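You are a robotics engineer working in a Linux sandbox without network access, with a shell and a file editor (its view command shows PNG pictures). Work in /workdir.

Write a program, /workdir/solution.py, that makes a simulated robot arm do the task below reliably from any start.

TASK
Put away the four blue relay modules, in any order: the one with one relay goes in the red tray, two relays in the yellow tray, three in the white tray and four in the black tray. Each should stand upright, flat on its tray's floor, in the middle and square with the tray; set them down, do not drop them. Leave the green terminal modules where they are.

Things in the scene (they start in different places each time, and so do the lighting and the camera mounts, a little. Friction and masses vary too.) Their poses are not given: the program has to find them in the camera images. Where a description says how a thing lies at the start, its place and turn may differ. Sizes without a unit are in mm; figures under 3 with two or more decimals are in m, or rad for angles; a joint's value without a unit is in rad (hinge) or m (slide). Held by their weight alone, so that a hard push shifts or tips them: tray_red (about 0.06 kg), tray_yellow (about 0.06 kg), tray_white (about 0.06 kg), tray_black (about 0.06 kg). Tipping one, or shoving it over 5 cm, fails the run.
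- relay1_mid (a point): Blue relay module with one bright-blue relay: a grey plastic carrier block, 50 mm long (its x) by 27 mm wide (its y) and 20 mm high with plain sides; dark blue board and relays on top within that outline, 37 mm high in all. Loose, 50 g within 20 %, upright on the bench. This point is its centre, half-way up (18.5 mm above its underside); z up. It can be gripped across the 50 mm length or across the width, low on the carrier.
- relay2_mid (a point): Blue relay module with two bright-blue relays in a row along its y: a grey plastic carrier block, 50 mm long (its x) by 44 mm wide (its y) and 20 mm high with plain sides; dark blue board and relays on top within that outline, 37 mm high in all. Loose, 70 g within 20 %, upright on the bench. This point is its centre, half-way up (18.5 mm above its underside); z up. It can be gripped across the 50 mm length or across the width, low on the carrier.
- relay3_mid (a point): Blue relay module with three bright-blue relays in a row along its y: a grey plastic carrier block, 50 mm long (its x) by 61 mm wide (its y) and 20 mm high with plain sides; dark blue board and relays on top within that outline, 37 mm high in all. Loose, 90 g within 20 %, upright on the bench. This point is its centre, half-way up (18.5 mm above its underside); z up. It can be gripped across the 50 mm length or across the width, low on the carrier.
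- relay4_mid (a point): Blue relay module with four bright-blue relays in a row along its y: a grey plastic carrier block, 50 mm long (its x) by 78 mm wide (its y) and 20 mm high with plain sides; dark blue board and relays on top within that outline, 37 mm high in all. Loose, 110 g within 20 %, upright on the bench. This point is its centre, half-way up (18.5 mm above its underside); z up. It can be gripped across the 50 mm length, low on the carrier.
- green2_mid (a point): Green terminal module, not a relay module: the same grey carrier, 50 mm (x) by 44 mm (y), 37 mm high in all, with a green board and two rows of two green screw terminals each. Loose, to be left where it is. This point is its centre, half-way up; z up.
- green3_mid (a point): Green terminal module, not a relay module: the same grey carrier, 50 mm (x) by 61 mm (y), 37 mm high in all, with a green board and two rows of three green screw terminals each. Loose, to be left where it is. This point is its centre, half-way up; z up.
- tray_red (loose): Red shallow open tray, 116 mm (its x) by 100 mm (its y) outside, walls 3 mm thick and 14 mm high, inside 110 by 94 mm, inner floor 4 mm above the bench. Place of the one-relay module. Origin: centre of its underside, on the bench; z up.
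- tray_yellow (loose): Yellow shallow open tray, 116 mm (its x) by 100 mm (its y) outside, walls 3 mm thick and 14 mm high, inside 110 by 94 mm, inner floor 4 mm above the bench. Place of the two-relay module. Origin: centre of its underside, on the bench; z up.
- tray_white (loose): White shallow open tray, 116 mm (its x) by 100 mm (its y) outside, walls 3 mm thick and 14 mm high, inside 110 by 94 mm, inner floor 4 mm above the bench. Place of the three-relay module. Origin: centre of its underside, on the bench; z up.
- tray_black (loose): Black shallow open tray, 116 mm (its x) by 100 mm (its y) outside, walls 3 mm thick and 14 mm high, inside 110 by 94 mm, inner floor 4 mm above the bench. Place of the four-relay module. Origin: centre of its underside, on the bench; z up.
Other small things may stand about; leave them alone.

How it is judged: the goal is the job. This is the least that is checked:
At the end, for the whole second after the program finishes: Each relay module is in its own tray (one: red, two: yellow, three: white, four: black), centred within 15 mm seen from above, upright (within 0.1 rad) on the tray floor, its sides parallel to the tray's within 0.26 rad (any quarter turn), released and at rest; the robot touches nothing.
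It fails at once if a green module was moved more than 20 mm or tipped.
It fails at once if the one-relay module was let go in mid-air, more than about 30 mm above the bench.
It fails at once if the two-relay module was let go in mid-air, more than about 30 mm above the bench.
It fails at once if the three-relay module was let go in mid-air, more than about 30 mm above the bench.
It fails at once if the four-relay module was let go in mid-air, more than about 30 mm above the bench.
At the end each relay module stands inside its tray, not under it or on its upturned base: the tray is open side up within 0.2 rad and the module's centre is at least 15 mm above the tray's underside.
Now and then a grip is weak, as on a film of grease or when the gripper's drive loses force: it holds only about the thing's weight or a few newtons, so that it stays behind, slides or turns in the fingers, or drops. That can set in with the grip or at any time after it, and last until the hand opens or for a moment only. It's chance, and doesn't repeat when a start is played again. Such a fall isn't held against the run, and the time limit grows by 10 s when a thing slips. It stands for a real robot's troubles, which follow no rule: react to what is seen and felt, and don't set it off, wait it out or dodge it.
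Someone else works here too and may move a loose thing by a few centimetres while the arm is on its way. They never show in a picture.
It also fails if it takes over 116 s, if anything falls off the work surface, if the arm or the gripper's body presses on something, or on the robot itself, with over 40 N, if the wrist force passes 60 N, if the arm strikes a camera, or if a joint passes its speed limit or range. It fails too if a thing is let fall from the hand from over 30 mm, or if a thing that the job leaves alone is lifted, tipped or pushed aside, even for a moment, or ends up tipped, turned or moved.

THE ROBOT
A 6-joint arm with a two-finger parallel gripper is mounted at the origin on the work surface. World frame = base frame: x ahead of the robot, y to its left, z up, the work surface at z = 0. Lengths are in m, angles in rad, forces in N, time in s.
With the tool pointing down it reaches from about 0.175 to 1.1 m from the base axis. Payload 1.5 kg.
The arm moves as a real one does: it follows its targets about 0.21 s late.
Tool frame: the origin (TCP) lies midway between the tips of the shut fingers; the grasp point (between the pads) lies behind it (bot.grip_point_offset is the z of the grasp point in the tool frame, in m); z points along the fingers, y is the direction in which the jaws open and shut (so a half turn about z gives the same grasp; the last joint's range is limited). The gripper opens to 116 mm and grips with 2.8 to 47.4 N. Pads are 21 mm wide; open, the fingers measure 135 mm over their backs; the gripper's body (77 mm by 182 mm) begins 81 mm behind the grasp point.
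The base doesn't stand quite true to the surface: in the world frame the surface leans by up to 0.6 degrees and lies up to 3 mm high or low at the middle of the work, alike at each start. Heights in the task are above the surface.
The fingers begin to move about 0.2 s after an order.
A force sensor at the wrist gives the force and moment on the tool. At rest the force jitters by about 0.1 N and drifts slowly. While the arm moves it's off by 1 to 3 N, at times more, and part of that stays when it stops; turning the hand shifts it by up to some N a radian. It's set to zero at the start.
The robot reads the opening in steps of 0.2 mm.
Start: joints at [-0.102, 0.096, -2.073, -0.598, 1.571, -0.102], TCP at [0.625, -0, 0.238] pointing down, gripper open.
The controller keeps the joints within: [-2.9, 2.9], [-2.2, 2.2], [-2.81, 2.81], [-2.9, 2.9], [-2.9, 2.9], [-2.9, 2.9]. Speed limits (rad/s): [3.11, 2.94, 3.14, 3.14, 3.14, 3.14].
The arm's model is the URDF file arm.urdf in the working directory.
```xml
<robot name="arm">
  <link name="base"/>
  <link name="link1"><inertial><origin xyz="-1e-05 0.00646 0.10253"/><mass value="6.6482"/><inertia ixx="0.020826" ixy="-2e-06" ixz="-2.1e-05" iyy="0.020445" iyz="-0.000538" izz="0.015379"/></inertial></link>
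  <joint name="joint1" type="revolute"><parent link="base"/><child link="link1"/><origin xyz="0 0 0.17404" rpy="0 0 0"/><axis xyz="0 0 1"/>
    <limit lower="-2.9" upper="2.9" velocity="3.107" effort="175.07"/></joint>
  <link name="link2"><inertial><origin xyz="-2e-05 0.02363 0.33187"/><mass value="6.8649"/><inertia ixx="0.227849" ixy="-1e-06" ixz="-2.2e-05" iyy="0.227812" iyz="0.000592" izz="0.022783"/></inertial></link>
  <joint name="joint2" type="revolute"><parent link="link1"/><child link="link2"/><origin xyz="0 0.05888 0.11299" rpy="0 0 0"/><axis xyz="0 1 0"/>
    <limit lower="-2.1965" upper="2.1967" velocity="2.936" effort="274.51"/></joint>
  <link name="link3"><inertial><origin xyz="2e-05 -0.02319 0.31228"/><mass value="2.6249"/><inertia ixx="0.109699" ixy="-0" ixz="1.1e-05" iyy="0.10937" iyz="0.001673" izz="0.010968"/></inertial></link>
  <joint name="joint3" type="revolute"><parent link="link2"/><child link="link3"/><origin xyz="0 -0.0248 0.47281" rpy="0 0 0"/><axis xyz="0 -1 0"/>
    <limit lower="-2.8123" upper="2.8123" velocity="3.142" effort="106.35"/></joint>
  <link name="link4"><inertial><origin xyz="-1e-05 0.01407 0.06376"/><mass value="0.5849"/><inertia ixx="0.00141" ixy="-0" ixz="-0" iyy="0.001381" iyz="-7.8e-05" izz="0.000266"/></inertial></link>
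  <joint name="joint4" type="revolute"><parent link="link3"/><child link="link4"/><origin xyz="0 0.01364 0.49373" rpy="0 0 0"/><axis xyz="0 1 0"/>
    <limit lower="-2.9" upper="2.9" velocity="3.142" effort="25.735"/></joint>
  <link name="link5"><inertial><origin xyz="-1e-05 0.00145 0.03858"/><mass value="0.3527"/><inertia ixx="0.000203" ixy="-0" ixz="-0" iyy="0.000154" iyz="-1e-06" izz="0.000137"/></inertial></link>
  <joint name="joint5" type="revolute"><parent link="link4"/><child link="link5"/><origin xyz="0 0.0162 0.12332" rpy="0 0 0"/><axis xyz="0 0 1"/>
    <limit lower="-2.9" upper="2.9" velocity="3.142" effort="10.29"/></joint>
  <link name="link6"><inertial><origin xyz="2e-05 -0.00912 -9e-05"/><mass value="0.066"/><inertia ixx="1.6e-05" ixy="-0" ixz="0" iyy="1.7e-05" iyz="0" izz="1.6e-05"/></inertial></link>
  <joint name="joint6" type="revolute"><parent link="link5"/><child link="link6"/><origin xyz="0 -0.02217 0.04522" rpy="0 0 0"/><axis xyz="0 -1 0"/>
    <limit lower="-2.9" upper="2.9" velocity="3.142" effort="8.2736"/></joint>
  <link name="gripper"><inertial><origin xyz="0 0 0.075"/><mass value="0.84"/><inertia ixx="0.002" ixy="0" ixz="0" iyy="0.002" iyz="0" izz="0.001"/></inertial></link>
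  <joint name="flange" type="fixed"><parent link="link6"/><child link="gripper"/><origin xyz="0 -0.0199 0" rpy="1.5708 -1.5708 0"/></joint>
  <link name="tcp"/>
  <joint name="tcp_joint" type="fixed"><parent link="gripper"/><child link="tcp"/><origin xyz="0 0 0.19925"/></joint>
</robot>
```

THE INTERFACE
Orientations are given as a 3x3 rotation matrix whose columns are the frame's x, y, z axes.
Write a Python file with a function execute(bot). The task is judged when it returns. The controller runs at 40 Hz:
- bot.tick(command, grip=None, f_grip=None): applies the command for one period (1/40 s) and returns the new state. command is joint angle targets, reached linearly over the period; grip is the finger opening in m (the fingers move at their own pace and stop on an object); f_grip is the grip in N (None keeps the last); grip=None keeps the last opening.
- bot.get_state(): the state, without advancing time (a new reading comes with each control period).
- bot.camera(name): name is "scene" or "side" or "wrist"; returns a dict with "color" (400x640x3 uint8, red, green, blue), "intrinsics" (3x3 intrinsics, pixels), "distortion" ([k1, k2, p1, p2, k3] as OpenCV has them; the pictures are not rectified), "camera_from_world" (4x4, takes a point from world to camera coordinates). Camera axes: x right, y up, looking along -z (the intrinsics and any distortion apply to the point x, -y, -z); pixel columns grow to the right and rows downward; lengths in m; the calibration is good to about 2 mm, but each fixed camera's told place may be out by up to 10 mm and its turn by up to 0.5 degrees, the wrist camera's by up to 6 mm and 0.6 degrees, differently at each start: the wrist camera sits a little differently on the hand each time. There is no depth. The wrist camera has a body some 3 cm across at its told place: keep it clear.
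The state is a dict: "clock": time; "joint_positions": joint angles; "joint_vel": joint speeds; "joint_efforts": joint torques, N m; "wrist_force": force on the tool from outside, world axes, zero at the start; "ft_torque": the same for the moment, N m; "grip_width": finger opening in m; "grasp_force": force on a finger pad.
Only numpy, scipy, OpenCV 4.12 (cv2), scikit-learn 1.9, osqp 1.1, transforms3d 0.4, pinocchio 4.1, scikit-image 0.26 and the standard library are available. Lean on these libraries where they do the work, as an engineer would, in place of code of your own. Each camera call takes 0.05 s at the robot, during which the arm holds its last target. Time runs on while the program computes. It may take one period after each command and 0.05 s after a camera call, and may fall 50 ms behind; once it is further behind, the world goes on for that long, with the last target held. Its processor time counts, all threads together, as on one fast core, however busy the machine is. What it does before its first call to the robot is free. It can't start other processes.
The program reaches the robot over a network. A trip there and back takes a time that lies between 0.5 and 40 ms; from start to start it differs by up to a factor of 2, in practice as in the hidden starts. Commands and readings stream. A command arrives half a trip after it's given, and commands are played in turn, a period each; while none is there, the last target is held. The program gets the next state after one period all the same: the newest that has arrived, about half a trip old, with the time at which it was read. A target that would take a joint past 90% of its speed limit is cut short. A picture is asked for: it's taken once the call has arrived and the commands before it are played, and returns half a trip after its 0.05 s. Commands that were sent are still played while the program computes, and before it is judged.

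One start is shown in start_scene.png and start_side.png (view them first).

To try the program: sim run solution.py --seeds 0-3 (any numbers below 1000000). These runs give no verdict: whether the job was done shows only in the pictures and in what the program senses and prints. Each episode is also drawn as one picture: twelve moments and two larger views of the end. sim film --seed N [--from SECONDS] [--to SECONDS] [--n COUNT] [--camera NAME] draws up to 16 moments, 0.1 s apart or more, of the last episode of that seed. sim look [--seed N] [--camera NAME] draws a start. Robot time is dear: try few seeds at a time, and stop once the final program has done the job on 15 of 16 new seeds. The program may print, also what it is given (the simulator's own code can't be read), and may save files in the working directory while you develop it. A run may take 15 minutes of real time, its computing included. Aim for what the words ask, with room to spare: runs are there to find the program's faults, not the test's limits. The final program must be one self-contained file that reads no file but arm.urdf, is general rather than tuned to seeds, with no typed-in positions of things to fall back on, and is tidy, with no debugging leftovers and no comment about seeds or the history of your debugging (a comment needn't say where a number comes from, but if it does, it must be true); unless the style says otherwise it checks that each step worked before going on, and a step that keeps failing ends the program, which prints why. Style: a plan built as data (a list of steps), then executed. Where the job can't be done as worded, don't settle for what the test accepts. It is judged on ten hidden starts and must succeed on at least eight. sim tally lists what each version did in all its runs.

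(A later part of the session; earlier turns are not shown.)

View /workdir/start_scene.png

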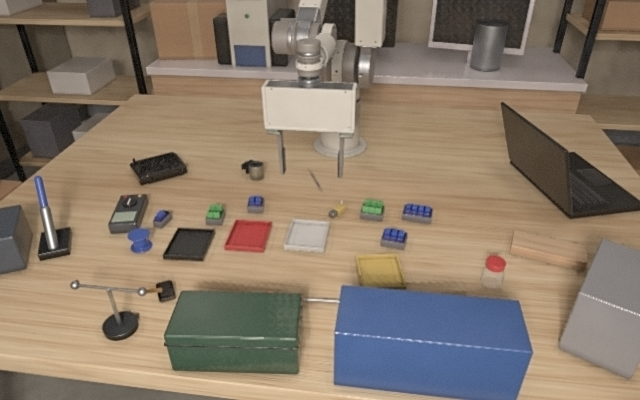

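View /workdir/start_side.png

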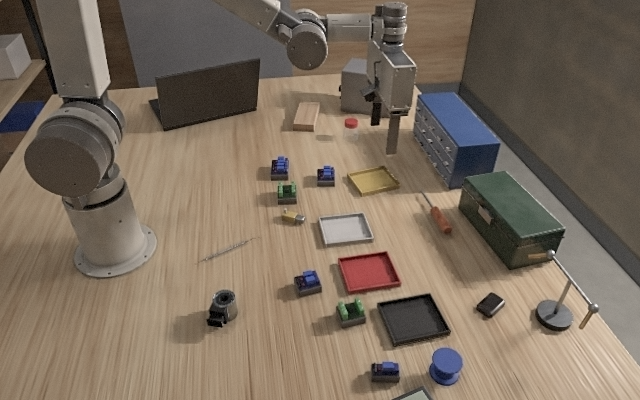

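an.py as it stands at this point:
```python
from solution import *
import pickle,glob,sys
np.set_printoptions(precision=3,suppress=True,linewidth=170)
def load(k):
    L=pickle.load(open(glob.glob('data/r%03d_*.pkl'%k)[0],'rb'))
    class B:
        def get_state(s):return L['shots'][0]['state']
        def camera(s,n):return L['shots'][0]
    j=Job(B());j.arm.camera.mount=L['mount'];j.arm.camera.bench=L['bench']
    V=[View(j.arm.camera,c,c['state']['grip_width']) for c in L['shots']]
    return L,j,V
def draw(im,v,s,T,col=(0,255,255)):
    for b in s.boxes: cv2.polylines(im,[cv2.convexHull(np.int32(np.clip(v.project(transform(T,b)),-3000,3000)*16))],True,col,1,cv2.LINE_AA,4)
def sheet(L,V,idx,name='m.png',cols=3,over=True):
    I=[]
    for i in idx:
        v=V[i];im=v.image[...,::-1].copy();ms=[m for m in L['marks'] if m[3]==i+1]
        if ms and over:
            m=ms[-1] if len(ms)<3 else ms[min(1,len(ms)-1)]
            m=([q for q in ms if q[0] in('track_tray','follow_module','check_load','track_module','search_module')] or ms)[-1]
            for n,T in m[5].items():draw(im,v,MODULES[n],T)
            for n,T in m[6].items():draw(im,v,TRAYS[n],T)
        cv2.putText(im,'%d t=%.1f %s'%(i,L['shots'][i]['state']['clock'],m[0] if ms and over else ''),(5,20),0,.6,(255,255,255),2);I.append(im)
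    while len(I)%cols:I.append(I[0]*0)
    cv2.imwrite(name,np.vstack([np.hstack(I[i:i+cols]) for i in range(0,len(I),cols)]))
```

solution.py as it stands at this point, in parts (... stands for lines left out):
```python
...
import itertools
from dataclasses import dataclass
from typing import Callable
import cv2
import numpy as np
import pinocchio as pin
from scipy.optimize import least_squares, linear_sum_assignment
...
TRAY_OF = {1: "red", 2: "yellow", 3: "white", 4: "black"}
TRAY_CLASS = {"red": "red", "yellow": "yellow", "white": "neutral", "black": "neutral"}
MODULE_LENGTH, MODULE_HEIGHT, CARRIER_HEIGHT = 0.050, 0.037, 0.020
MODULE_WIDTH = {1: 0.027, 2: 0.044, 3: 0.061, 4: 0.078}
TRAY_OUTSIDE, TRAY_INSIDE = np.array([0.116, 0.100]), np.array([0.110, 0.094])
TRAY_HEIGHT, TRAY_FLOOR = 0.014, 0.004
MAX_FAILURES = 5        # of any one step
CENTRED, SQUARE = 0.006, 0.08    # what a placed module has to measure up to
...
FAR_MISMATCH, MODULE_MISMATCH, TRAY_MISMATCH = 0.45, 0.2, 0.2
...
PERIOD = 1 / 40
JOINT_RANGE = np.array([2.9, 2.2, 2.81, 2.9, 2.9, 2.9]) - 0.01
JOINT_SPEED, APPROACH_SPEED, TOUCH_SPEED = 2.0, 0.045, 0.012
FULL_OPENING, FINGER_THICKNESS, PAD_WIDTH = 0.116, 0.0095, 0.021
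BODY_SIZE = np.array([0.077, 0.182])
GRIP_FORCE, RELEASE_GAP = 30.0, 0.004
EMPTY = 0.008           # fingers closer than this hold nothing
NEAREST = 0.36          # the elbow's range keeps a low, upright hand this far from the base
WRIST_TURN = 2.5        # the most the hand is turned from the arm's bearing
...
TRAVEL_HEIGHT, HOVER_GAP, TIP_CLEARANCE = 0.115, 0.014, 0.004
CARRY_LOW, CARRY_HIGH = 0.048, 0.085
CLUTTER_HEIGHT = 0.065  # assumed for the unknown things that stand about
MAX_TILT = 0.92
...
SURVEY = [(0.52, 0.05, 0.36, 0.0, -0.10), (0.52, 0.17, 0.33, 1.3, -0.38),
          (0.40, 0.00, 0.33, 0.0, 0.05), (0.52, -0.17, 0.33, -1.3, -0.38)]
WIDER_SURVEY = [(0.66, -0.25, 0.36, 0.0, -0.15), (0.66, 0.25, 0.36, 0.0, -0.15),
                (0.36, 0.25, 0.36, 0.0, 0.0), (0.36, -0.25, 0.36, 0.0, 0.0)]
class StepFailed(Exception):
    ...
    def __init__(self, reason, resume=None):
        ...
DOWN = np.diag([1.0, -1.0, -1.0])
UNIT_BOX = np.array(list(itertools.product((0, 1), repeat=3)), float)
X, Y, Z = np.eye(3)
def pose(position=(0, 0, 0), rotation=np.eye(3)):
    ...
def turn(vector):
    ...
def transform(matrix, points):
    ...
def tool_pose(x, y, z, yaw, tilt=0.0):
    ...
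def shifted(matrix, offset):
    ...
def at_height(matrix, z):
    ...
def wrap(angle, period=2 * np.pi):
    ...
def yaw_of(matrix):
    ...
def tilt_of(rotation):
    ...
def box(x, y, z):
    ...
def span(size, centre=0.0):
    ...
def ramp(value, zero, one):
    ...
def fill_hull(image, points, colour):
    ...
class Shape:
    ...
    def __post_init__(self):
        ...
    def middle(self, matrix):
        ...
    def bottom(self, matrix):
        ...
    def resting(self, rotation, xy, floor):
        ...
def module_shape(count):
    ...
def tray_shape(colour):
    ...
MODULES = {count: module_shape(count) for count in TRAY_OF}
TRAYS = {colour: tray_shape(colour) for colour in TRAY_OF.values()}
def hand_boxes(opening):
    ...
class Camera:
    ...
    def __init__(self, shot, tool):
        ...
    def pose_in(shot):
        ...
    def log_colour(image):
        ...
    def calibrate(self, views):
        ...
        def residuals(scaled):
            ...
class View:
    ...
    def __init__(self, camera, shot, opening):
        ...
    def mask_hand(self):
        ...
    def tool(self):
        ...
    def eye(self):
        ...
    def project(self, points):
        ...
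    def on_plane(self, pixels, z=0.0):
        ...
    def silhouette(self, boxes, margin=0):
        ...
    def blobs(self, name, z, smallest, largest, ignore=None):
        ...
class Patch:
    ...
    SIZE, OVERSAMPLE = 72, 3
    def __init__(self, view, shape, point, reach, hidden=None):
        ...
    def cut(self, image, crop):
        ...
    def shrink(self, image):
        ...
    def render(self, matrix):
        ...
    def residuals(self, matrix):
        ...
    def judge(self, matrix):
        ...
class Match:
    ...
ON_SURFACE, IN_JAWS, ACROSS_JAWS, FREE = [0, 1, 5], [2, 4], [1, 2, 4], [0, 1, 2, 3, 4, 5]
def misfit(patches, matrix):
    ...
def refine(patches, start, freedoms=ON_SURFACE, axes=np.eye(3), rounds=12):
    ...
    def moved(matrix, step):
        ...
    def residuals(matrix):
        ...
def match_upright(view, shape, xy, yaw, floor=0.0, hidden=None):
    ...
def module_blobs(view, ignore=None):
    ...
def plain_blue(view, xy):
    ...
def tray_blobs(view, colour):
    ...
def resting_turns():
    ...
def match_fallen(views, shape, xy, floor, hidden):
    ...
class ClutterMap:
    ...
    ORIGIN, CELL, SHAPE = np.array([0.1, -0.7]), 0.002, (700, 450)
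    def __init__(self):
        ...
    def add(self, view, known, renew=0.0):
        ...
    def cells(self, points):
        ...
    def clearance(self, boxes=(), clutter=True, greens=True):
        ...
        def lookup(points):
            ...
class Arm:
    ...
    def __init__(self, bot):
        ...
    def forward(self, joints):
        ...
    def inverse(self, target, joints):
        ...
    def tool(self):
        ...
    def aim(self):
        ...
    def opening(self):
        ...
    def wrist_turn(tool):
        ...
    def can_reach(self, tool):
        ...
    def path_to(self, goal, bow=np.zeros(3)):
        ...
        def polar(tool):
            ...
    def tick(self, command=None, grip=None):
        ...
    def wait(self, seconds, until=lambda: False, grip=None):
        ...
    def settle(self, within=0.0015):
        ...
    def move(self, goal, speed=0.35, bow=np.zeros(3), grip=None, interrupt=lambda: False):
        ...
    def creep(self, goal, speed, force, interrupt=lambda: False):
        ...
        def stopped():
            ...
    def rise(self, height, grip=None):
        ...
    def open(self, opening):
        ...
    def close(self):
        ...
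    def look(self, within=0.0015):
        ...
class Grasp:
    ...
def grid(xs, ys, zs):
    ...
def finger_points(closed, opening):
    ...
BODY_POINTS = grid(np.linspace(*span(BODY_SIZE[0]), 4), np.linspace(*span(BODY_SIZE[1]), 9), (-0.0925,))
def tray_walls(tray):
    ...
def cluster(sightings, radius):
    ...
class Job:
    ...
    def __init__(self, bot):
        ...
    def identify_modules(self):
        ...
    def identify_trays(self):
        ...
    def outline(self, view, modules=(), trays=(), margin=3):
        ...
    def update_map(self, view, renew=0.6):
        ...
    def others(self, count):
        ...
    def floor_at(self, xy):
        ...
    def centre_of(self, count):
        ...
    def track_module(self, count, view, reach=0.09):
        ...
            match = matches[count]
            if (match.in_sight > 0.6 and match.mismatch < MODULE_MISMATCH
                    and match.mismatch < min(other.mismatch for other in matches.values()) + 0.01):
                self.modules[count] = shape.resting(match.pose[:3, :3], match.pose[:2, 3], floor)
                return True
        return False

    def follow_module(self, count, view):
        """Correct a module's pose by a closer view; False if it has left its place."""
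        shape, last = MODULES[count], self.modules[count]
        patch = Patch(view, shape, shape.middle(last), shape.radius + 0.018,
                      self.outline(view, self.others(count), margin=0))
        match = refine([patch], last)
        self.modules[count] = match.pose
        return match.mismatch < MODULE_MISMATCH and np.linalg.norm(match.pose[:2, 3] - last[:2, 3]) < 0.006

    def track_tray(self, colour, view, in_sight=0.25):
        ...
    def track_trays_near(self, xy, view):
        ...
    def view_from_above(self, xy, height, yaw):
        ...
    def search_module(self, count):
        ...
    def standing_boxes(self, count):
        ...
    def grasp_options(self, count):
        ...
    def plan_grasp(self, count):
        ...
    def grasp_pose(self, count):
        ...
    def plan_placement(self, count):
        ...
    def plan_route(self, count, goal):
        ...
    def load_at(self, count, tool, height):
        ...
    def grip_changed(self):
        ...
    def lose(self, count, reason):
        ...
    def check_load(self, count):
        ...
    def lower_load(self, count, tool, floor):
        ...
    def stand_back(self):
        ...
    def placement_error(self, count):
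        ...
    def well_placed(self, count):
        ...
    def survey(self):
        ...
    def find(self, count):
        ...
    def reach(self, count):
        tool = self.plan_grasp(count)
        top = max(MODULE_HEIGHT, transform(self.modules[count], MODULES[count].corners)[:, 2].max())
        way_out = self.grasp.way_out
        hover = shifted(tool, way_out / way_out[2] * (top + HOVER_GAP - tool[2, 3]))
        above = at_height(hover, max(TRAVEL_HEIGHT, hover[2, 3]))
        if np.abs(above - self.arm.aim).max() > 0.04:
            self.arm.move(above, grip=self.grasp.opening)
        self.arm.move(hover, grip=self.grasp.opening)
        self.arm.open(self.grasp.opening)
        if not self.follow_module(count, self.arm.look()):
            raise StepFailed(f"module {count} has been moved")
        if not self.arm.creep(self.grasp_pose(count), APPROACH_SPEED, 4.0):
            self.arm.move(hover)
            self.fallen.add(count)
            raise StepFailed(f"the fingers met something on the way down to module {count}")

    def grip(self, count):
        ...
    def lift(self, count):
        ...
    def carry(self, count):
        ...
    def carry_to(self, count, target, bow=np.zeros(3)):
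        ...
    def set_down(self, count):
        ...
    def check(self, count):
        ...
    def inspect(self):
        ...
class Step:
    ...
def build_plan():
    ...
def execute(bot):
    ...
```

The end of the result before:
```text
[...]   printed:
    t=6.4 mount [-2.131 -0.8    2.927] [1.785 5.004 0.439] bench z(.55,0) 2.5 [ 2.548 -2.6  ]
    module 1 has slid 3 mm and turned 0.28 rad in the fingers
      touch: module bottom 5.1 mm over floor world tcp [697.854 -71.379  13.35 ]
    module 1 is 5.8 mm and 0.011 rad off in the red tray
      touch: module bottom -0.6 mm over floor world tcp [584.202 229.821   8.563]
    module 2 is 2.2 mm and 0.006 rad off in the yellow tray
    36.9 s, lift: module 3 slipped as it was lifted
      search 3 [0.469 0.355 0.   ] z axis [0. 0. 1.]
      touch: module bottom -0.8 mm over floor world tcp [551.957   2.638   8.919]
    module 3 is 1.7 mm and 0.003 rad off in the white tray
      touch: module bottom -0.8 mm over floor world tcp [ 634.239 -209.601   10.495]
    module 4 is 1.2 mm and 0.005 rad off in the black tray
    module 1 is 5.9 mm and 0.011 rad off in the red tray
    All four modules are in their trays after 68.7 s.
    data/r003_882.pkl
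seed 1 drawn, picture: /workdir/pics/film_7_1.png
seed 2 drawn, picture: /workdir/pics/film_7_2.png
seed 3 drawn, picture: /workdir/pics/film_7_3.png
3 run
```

```bash
cd /workdir; python - <<'E'
from an import *
I=[]
for k in (1,3,2):
  L,j,V=load(k)
  for m in L['marks']:
    if m[0]=='check_load' and m[1]==1:
      v=V[m[3]-1];s=MODULES[1];g=[q for q in L['marks'] if q[0]=='grip'][0][7];exp=v.tool@g
      P=Patch(v,s,s.middle(exp),s.radius+.025);mm=refine([P],exp,IN_JAWS,v.tool[:3,:3]);print(k,P.judge(exp),mm.mismatch,misfit([P],exp),misfit([P],mm.pose),pin.log3(exp[:3,:3].T@mm.pose[:3,:3]))
      im=v.image[...,::-1].copy();draw(im,v,s,exp)
      f=lambda a:cv2.resize(np.uint8(255*a*P.valid),(300,300))
      I.append(np.vstack([cv2.resize(x[200:360,280:440],(300,300)) for x in (v.image[...,::-1],im)]+[f(P.seen),f(P.render(exp))]))
cv2.imwrite('m.png',np.hstack(I))
cv2.imwrite('m0.png',np.hstack([np.uint8(np.dstack([q['taken'],q['taken']|q['green'],q['taken']&~q['green']])*255) for q in (load(k)[0] for k in (1,2,3))]))
for c,g,s in L['ticks'][:0]:pass
L,j,V=load(3)
for c,g,s in L['ticks']:
    t=s['clock']
    if 35.6<t<37: print('%.2f cmd %.1f act %.1f'%(t,j.arm.forward(c)[2,3]*1e3,j.arm.forward(s['joint_positions'])[2,3]*1e3),s['wrist_force'],g,'%.1f %.1f'%(s['grip_width']*1e3,s['grasp_force']))
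E
```

View /workdir/m.png

View /workdir/m0.png

View /workdir/pics/film_7_3.png

```text
1 (np.float32(0.1284777), np.float32(0.7552559)) 0.09335458 186.63788 156.70709 [ 0.243 -0.    -0.   ]
1 (np.float32(0.12458056), np.float32(0.7552559)) 0.066379845 161.0828 101.54036 [ 0.267 -0.    -0.   ]
1 (np.float32(0.113482475), np.float32(0.7552559)) 0.06553388 141.02342 90.38492 [ 0.261 -0.    -0.   ]
3 (np.float32(0.13406503), np.float32(0.7785811)) 0.10664779 209.86783 180.86624 [ 0.174 -0.    -0.   ]
3 (np.float32(0.11306924), np.float32(0.7785811)) 0.06353581 138.53665 93.58728 [ 0.276 -0.    -0.   ]
3 (np.float32(0.09622806), np.float32(0.7785811)) 0.070274115 126.02478 92.23495 [ 0.226  0.    -0.   ]
2 (np.float32(0.03682947), np.float32(0.7658643)) 0.031670094 66.21 61.4791 [ 0.063 -0.    -0.   ]
2 (np.float32(0.03339094), np.float32(0.7658643)) 0.020085096 45.017754 31.7457 [ 0.104 -0.    -0.   ]
35.62 cmd 5.3 act 5.5 [ 0.163 -1.393 -0.281] 0.0 68.1 0.0
35.64 cmd 5.3 act 5.6 [ 0.291 -1.295 -0.054] 0.0 68.1 0.0
35.67 cmd 5.3 act 5.6 [ 0.665 -1.483  0.01 ] 0.0 68.1 0.0
35.69 cmd 5.3 act 5.7 [ 0.506 -1.257  0.023] 0.0 68.1 0.0
35.72 cmd 5.3 act 5.7 [ 0.38  -1.444  0.051] 0.0 68.1 0.0
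35.74 cmd 5.3 act 5.7 [ 0.372 -1.43  -0.1  ] 0.0 68.1 0.0
35.77 cmd 5.3 act 5.7 [ 0.279 -1.45   0.044] 0.0 68.1 0.0
35.79 cmd 5.3 act 5.6 [ 0.472 -1.502  0.026] 0.0 68.1 0.0
35.82 cmd 5.3 act 5.6 [ 0.325 -1.419  0.017] 0.0 67.8 0.0
35.84 cmd 5.3 act 5.6 [ 0.217 -1.463 -0.078] 0.0 66.5 0.0
35.87 cmd 5.3 act 5.5 [ 0.339 -1.465 -0.06 ] 0.0 64.3 0.0
35.89 cmd 5.3 act 5.5 [ 0.311 -1.4   -0.051] 0.0 61.9 0.0
35.92 cmd 5.3 act 5.5 [ 0.291 -1.226 -0.037] None 59.0 0.0
35.94 cmd 5.3 act 5.5 [ 0.247 -1.304  0.236] None 55.9 0.0
35.97 cmd 5.3 act 5.4 [ 0.161 -1.414 -0.034] None 52.8 0.0
35.99 cmd 5.3 act 5.4 [ 0.619 -1.165  0.108] None 49.9 22.6
36.02 cmd 5.3 act 5.4 [ 0.436 -1.463  0.784] None 49.7 30.0
36.04 cmd 5.3 act 5.4 [ 0.127 -1.598  1.365] None 49.7 30.0
36.07 cmd 5.3 act 5.4 [ 0.209 -1.615  1.247] None 49.7 30.0
36.09 cmd 5.3 act 5.4 [ 0.195 -1.628  1.268] None 49.7 30.0
36.12 cmd 5.4 act 5.4 [ 0.153 -1.563  1.135] None 49.7 30.0
36.14 cmd 5.6 act 5.4 [ 0.202 -1.699  1.094] None 49.7 30.0
36.17 cmd 6.2 act 5.4 [ 0.116 -1.596  0.964] None 49.9 22.5
36.19 cmd 7.3 act 5.4 [ 0.396 -1.272  0.259] None 49.9 9.5
36.22 cmd 8.8 act 5.4 [ 0.374 -1.277  0.011] None 49.9 4.0
36.24 cmd 10.9 act 5.4 [ 0.513 -1.237 -0.041] None 49.9 2.6
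36.27 cmd 13.4 act 5.4 [ 0.559 -1.306  0.   ] None 49.9 2.2
36.29 cmd 16.5 act 5.4 [ 0.343 -1.319  0.061] None 49.9 2.1
36.32 cmd 19.9 act 5.4 [ 0.453 -1.316 -0.015] None 49.9 2.1
36.34 cmd 23.5 act 5.4 [ 0.072 -1.293 -0.753] None 49.9 2.1
36.37 cmd 27.4 act 5.9 [ 0.267 -1.143 -0.787] None 49.9 2.1
36.39 cmd 31.3 act 6.6 [ 0.508 -1.444 -1.767] None 49.9 2.1
36.42 cmd 35.1 act 7.7 [-0.017 -1.698 -1.289] None 49.9 2.1
36.44 cmd 38.8 act 9.4 [-0.126 -2.134 -1.235] None 49.9 2.1
36.47 cmd 42.2 act 11.6 [-0.854 -2.452 -0.893] None 49.9 2.1
36.49 cmd 45.2 act 14.5 [-0.981 -3.25  -0.363] None 49.9 2.1
36.52 cmd 47.8 act 17.8 [-0.028 -2.749 -1.015] None 49.9 2.1
36.54 cmd 49.9 act 21.6 [ 0.141 -1.586 -0.335] None 49.3 0.0
36.57 cmd 51.4 act 25.6 [-0.693 -0.243 -1.184] None 42.7 0.7
36.59 cmd 52.7 act 29.7 [-1.195 -1.621 -0.198] None 36.2 0.1
36.62 cmd 52.7 act 33.7 [-1.756 -0.41   0.753] None 29.6 0.0
36.64 cmd 52.7 act 37.5 [-1.842 -0.704 -0.164] None 23.2 0.2
36.67 cmd 52.7 act 41.1 [-0.492 -0.48   0.412] None 16.6 0.0
36.69 cmd 52.7 act 44.4 [-1.021 -0.163  0.403] None 10.2 0.0
36.72 cmd 52.7 act 47.2 [-0.587 -0.759  0.967] None 6.0 0.0
36.74 cmd 52.7 act 49.5 [-0.135 -1.414 -0.12 ] None 3.5 0.0
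36.77 cmd 52.7 act 51.3 [-0.06  -1.633  0.451] None 2.2 0.0
36.79 cmd 52.7 act 52.6 [-0.012 -1.512  0.25 ] None 1.3 0.0
36.82 cmd 52.7 act 53.4 [-0.009 -1.281  0.43 ] None 0.7 0.0
36.84 cmd 52.7 act 53.9 [-0.559 -1.385  0.187] None 0.4 0.0
36.87 cmd 52.7 act 54.2 [-0.268 -1.146  0.046] None 0.4 0.0
36.89 cmd 52.7 act 54.2 [ 0.43  -1.208  0.334] None 0.4 0.0
36.92 cmd 52.8 act 54.1 [-0.127 -1.503  0.059] None 0.4 0.0
36.94 cmd 53.2 act 53.8 [ 0.815 -1.471  0.059] None 0.4 0.0
36.97 cmd 54.2 act 53.5 [ 0.314 -1.34  -0.04 ] None 0.4 0.0
36.99 cmd 56.0 act 53.2 [ 0.473 -1.464 -0.123] None 0.4 0.0
```

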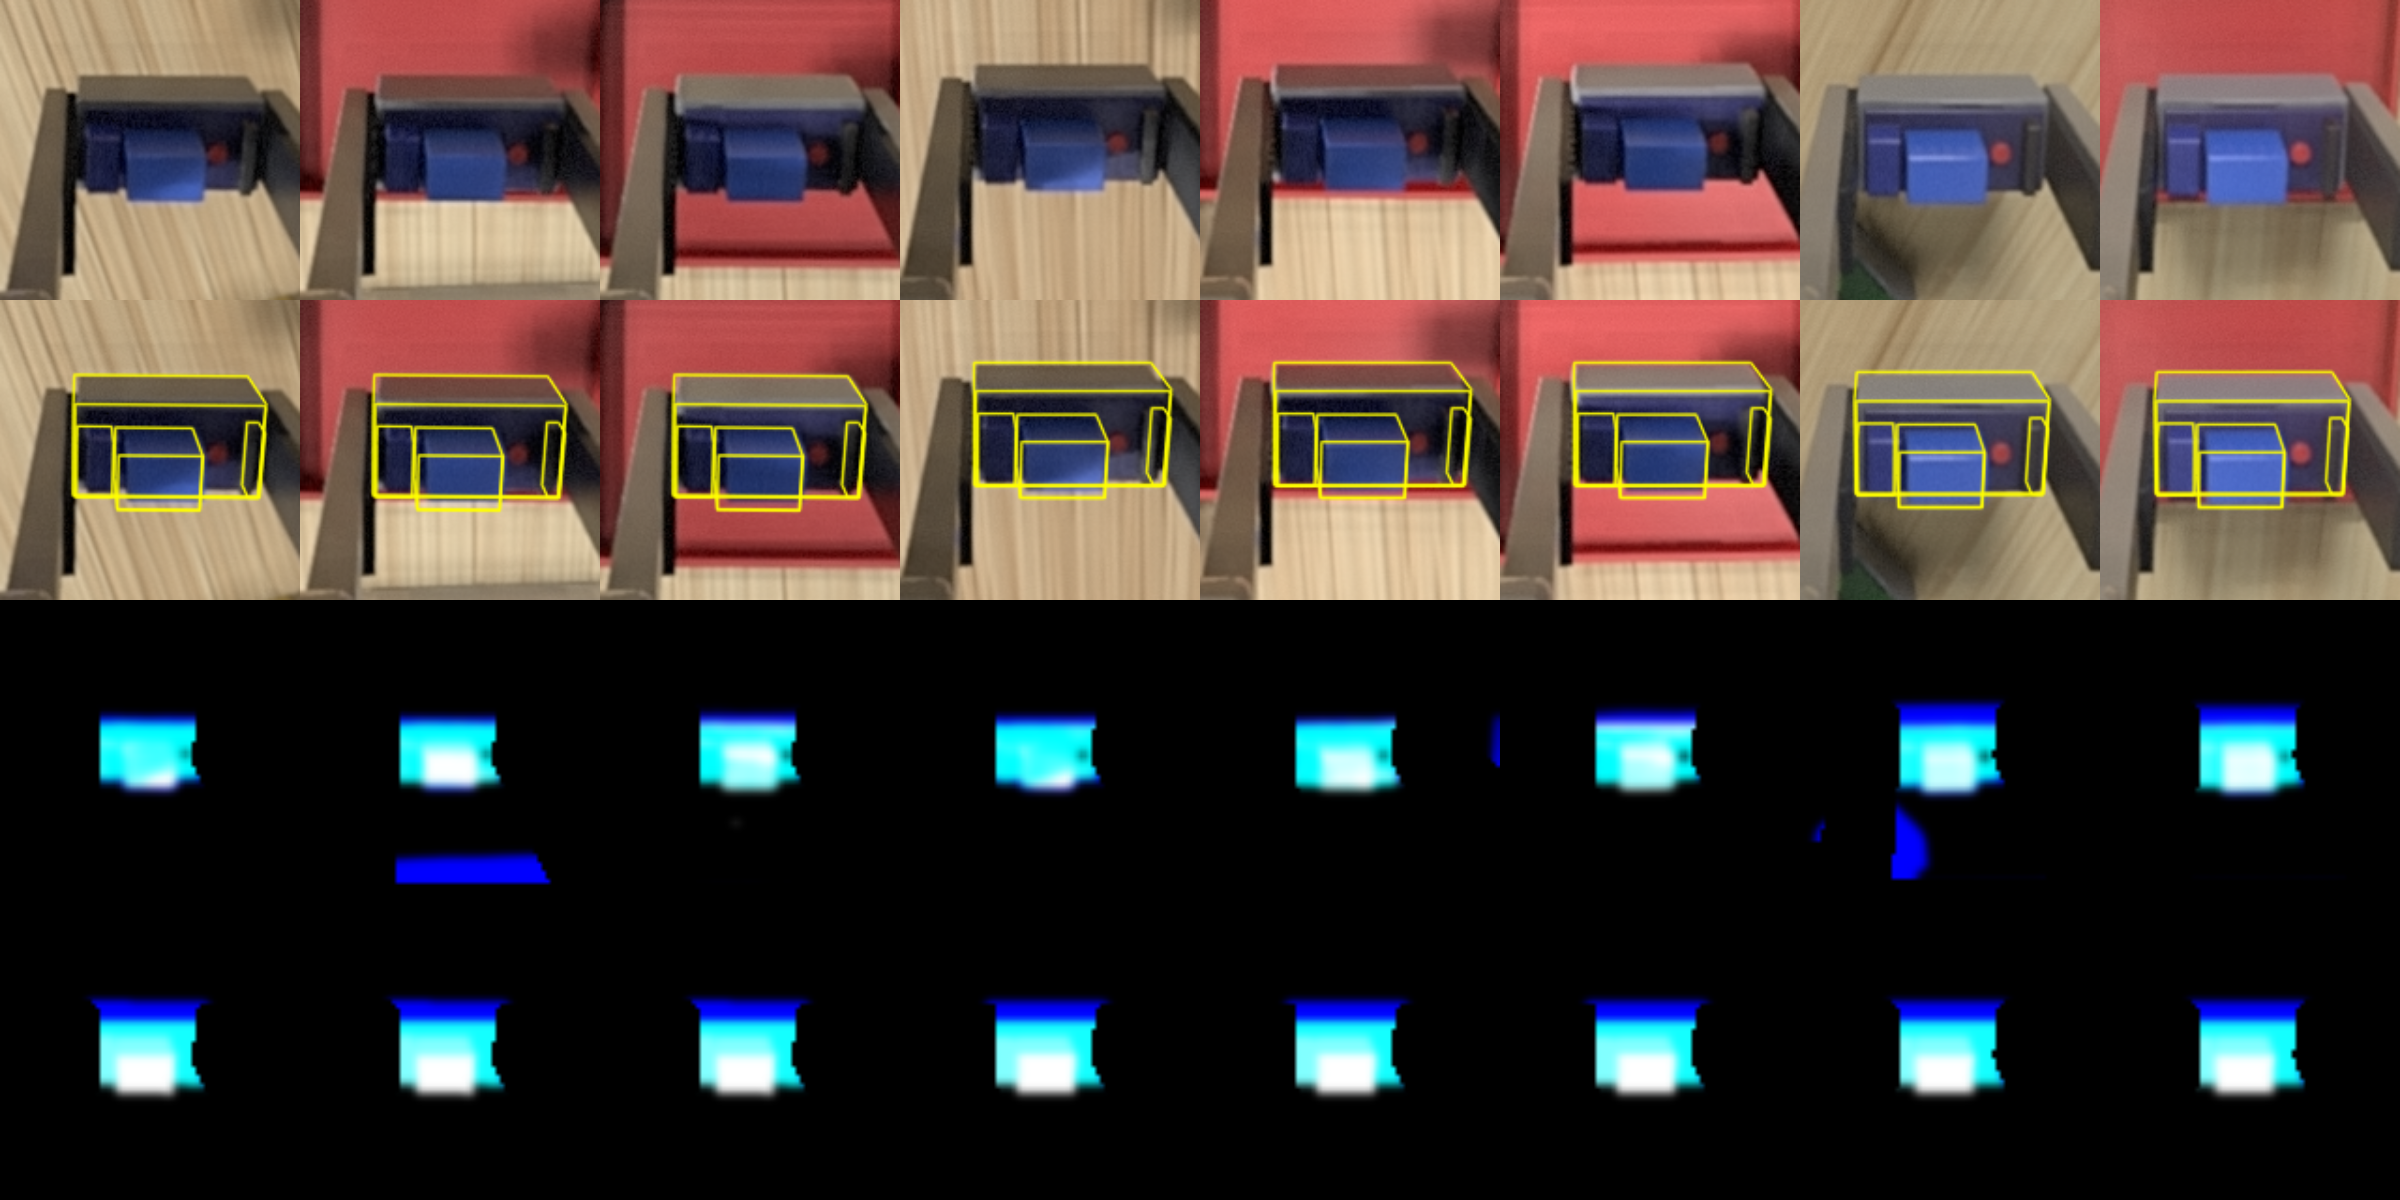

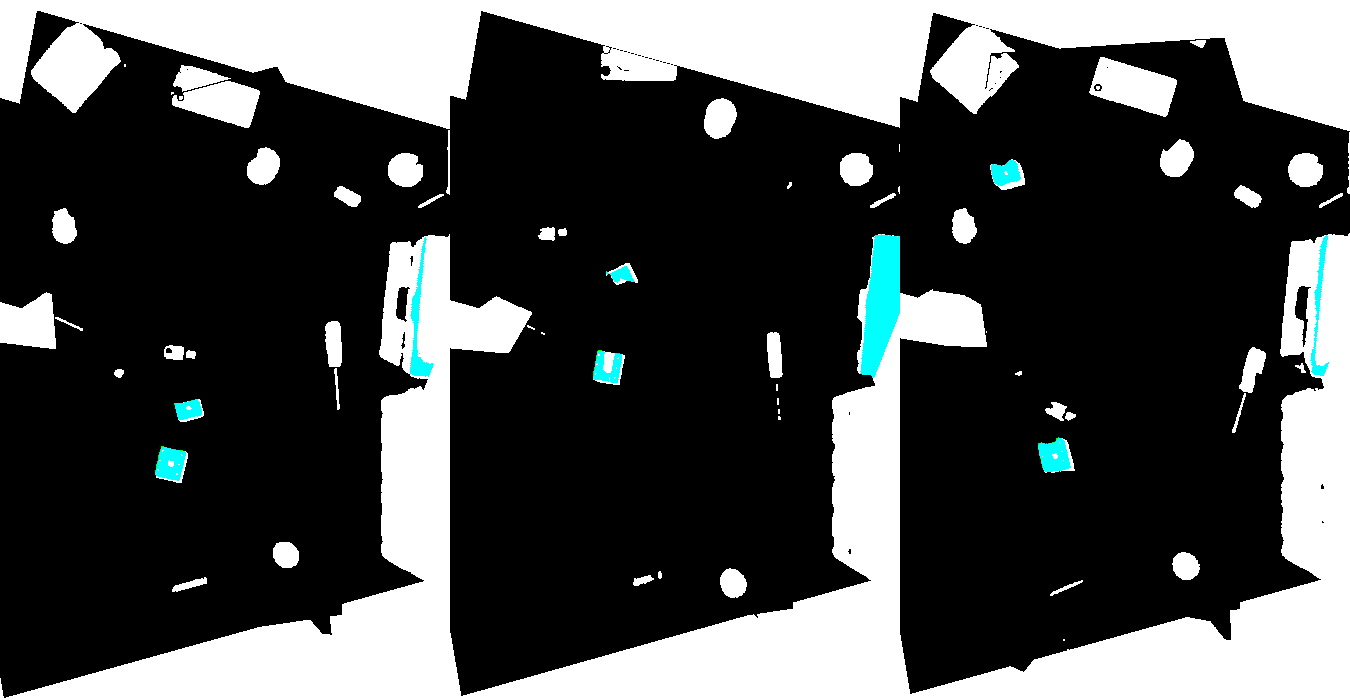

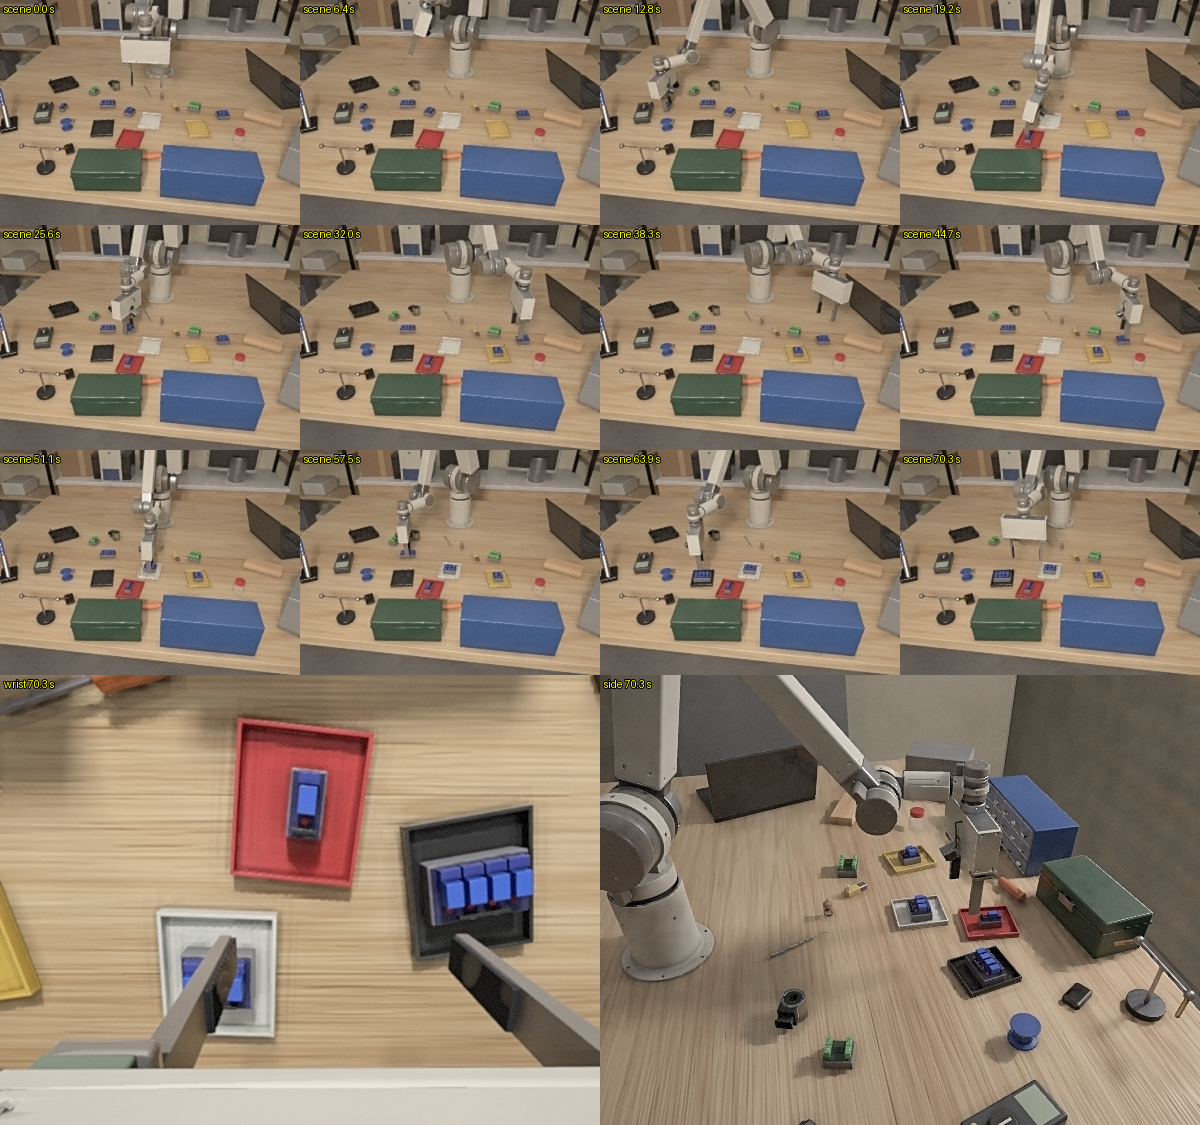

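```bash
cd /workdir; cat > t7.py <<'E'
from an import *
from scipy.optimize import minimize
names='inset r0 r1 rw t0 t1 tw th h0 h1 hh carrier side term'.split()
p0=np.array([.5,-6,14,14.5,15,24,15,31,-23,-20,28,25.5,13,13.])
def shape(count,p):
    d=dict(zip(names,p*1e-3));width,deck=MODULE_WIDTH[count],.0216
    grey,dark,bright=(p[11]*10,0,0),(255,255,20),(255,255,255)
    parts=[(box(span(.05),span(width),(0,.02)),grey),(box(span(.05-2*d['inset']),span(width-2*d['inset']),(.02,deck)),dark),(box((d['h0'],d['h1']),span(.008+.01*count),(deck,d['hh'])),(255,0,0))]
    for y in (np.arange(count)-(count-1)/2)*.017:
        parts+=[(box((d['r0'],d['r1']),span(d['rw'],y),(deck,.037)),(255,255,p[12]*10)),(box((d['r0'],d['r1']),span(d['rw'],y),(.037,.037)),bright),(box((d['t0'],d['t1']),span(d['tw'],y),(deck,d['th'])),(255,255,p[13]*10))]
    b,c=zip(*parts);return Shape(np.array(b),c,("cool","blue","bright"),(1,1,1.3))
items=[]
for k in (1,2,3):
  L,j,V=load(k)
  for m in L['marks']:
    if m[0] in('follow_module','check','find') and m[1]:
      v=V[m[3]-1];s=MODULES[m[1]];T=m[5][m[1]];items.append([m[1],Patch(v,s,s.middle(T),s.radius+.01),T])
def res(p):
    S={n:shape(n,p) for n in MODULES};o=[]
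    for n,P,T in items:P.shape=S[n];o.append(P.residuals(T))
    return np.concatenate(o)
p=p0.copy()
for it in range(5):
    r=res(p);J=np.array([(res(p+e*.7)-res(p-e*.7))/1.4 for e in np.eye(len(p))]).astype(float)
    p-=np.linalg.solve(J@J.T+10*np.eye(len(p)),J@r);res(p)
    for q in items:q[2]=refine([q[1]],q[2],rounds=3).pose
    print(r@r,dict(zip(names,p.round(1).tolist())))
E
OMP_NUM_THREADS=1 python t7.py
```

```text
13599.406 {'inset': 1.8, 'r0': -5.3, 'r1': 12.1, 'rw': 11.8, 't0': 15.2, 't1': 23.3, 'tw': 14.5, 'th': 30.6, 'h0': -22.1, 'h1': -19.3, 'hh': 27.8, 'carrier': 22.9, 'side': 10.7, 'term': 11.2}
6326.0205 {'inset': 2.2, 'r0': -5.4, 'r1': 12.1, 'rw': 11.0, 't0': 15.4, 't1': 23.0, 'tw': 14.1, 'th': 30.3, 'h0': -21.1, 'h1': -18.9, 'hh': 27.6, 'carrier': 19.1, 'side': 9.1, 'term': 10.6}
5283.7 {'inset': 2.3, 'r0': -5.6, 'r1': 12.1, 'rw': 10.9, 't0': 15.4, 't1': 22.9, 'tw': 14.0, 'th': 30.2, 'h0': -20.8, 'h1': -18.7, 'hh': 27.8, 'carrier': 16.5, 'side': 8.2, 'term': 10.5}
5015.493 {'inset': 2.3, 'r0': -5.6, 'r1': 12.1, 'rw': 11.0, 't0': 15.4, 't1': 22.8, 'tw': 14.0, 'th': 30.2, 'h0': -20.7, 'h1': -18.7, 'hh': 27.9, 'carrier': 14.7, 'side': 7.4, 'term': 10.4}
4901.3813 {'inset': 2.3, 'r0': -5.7, 'r1': 12.1, 'rw': 11.1, 't0': 15.3, 't1': 22.8, 'tw': 13.9, 'th': 30.3, 'h0': -20.7, 'h1': -18.7, 'hh': 28.1, 'carrier': 13.4, 'side': 6.8, 'term': 10.4}
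```

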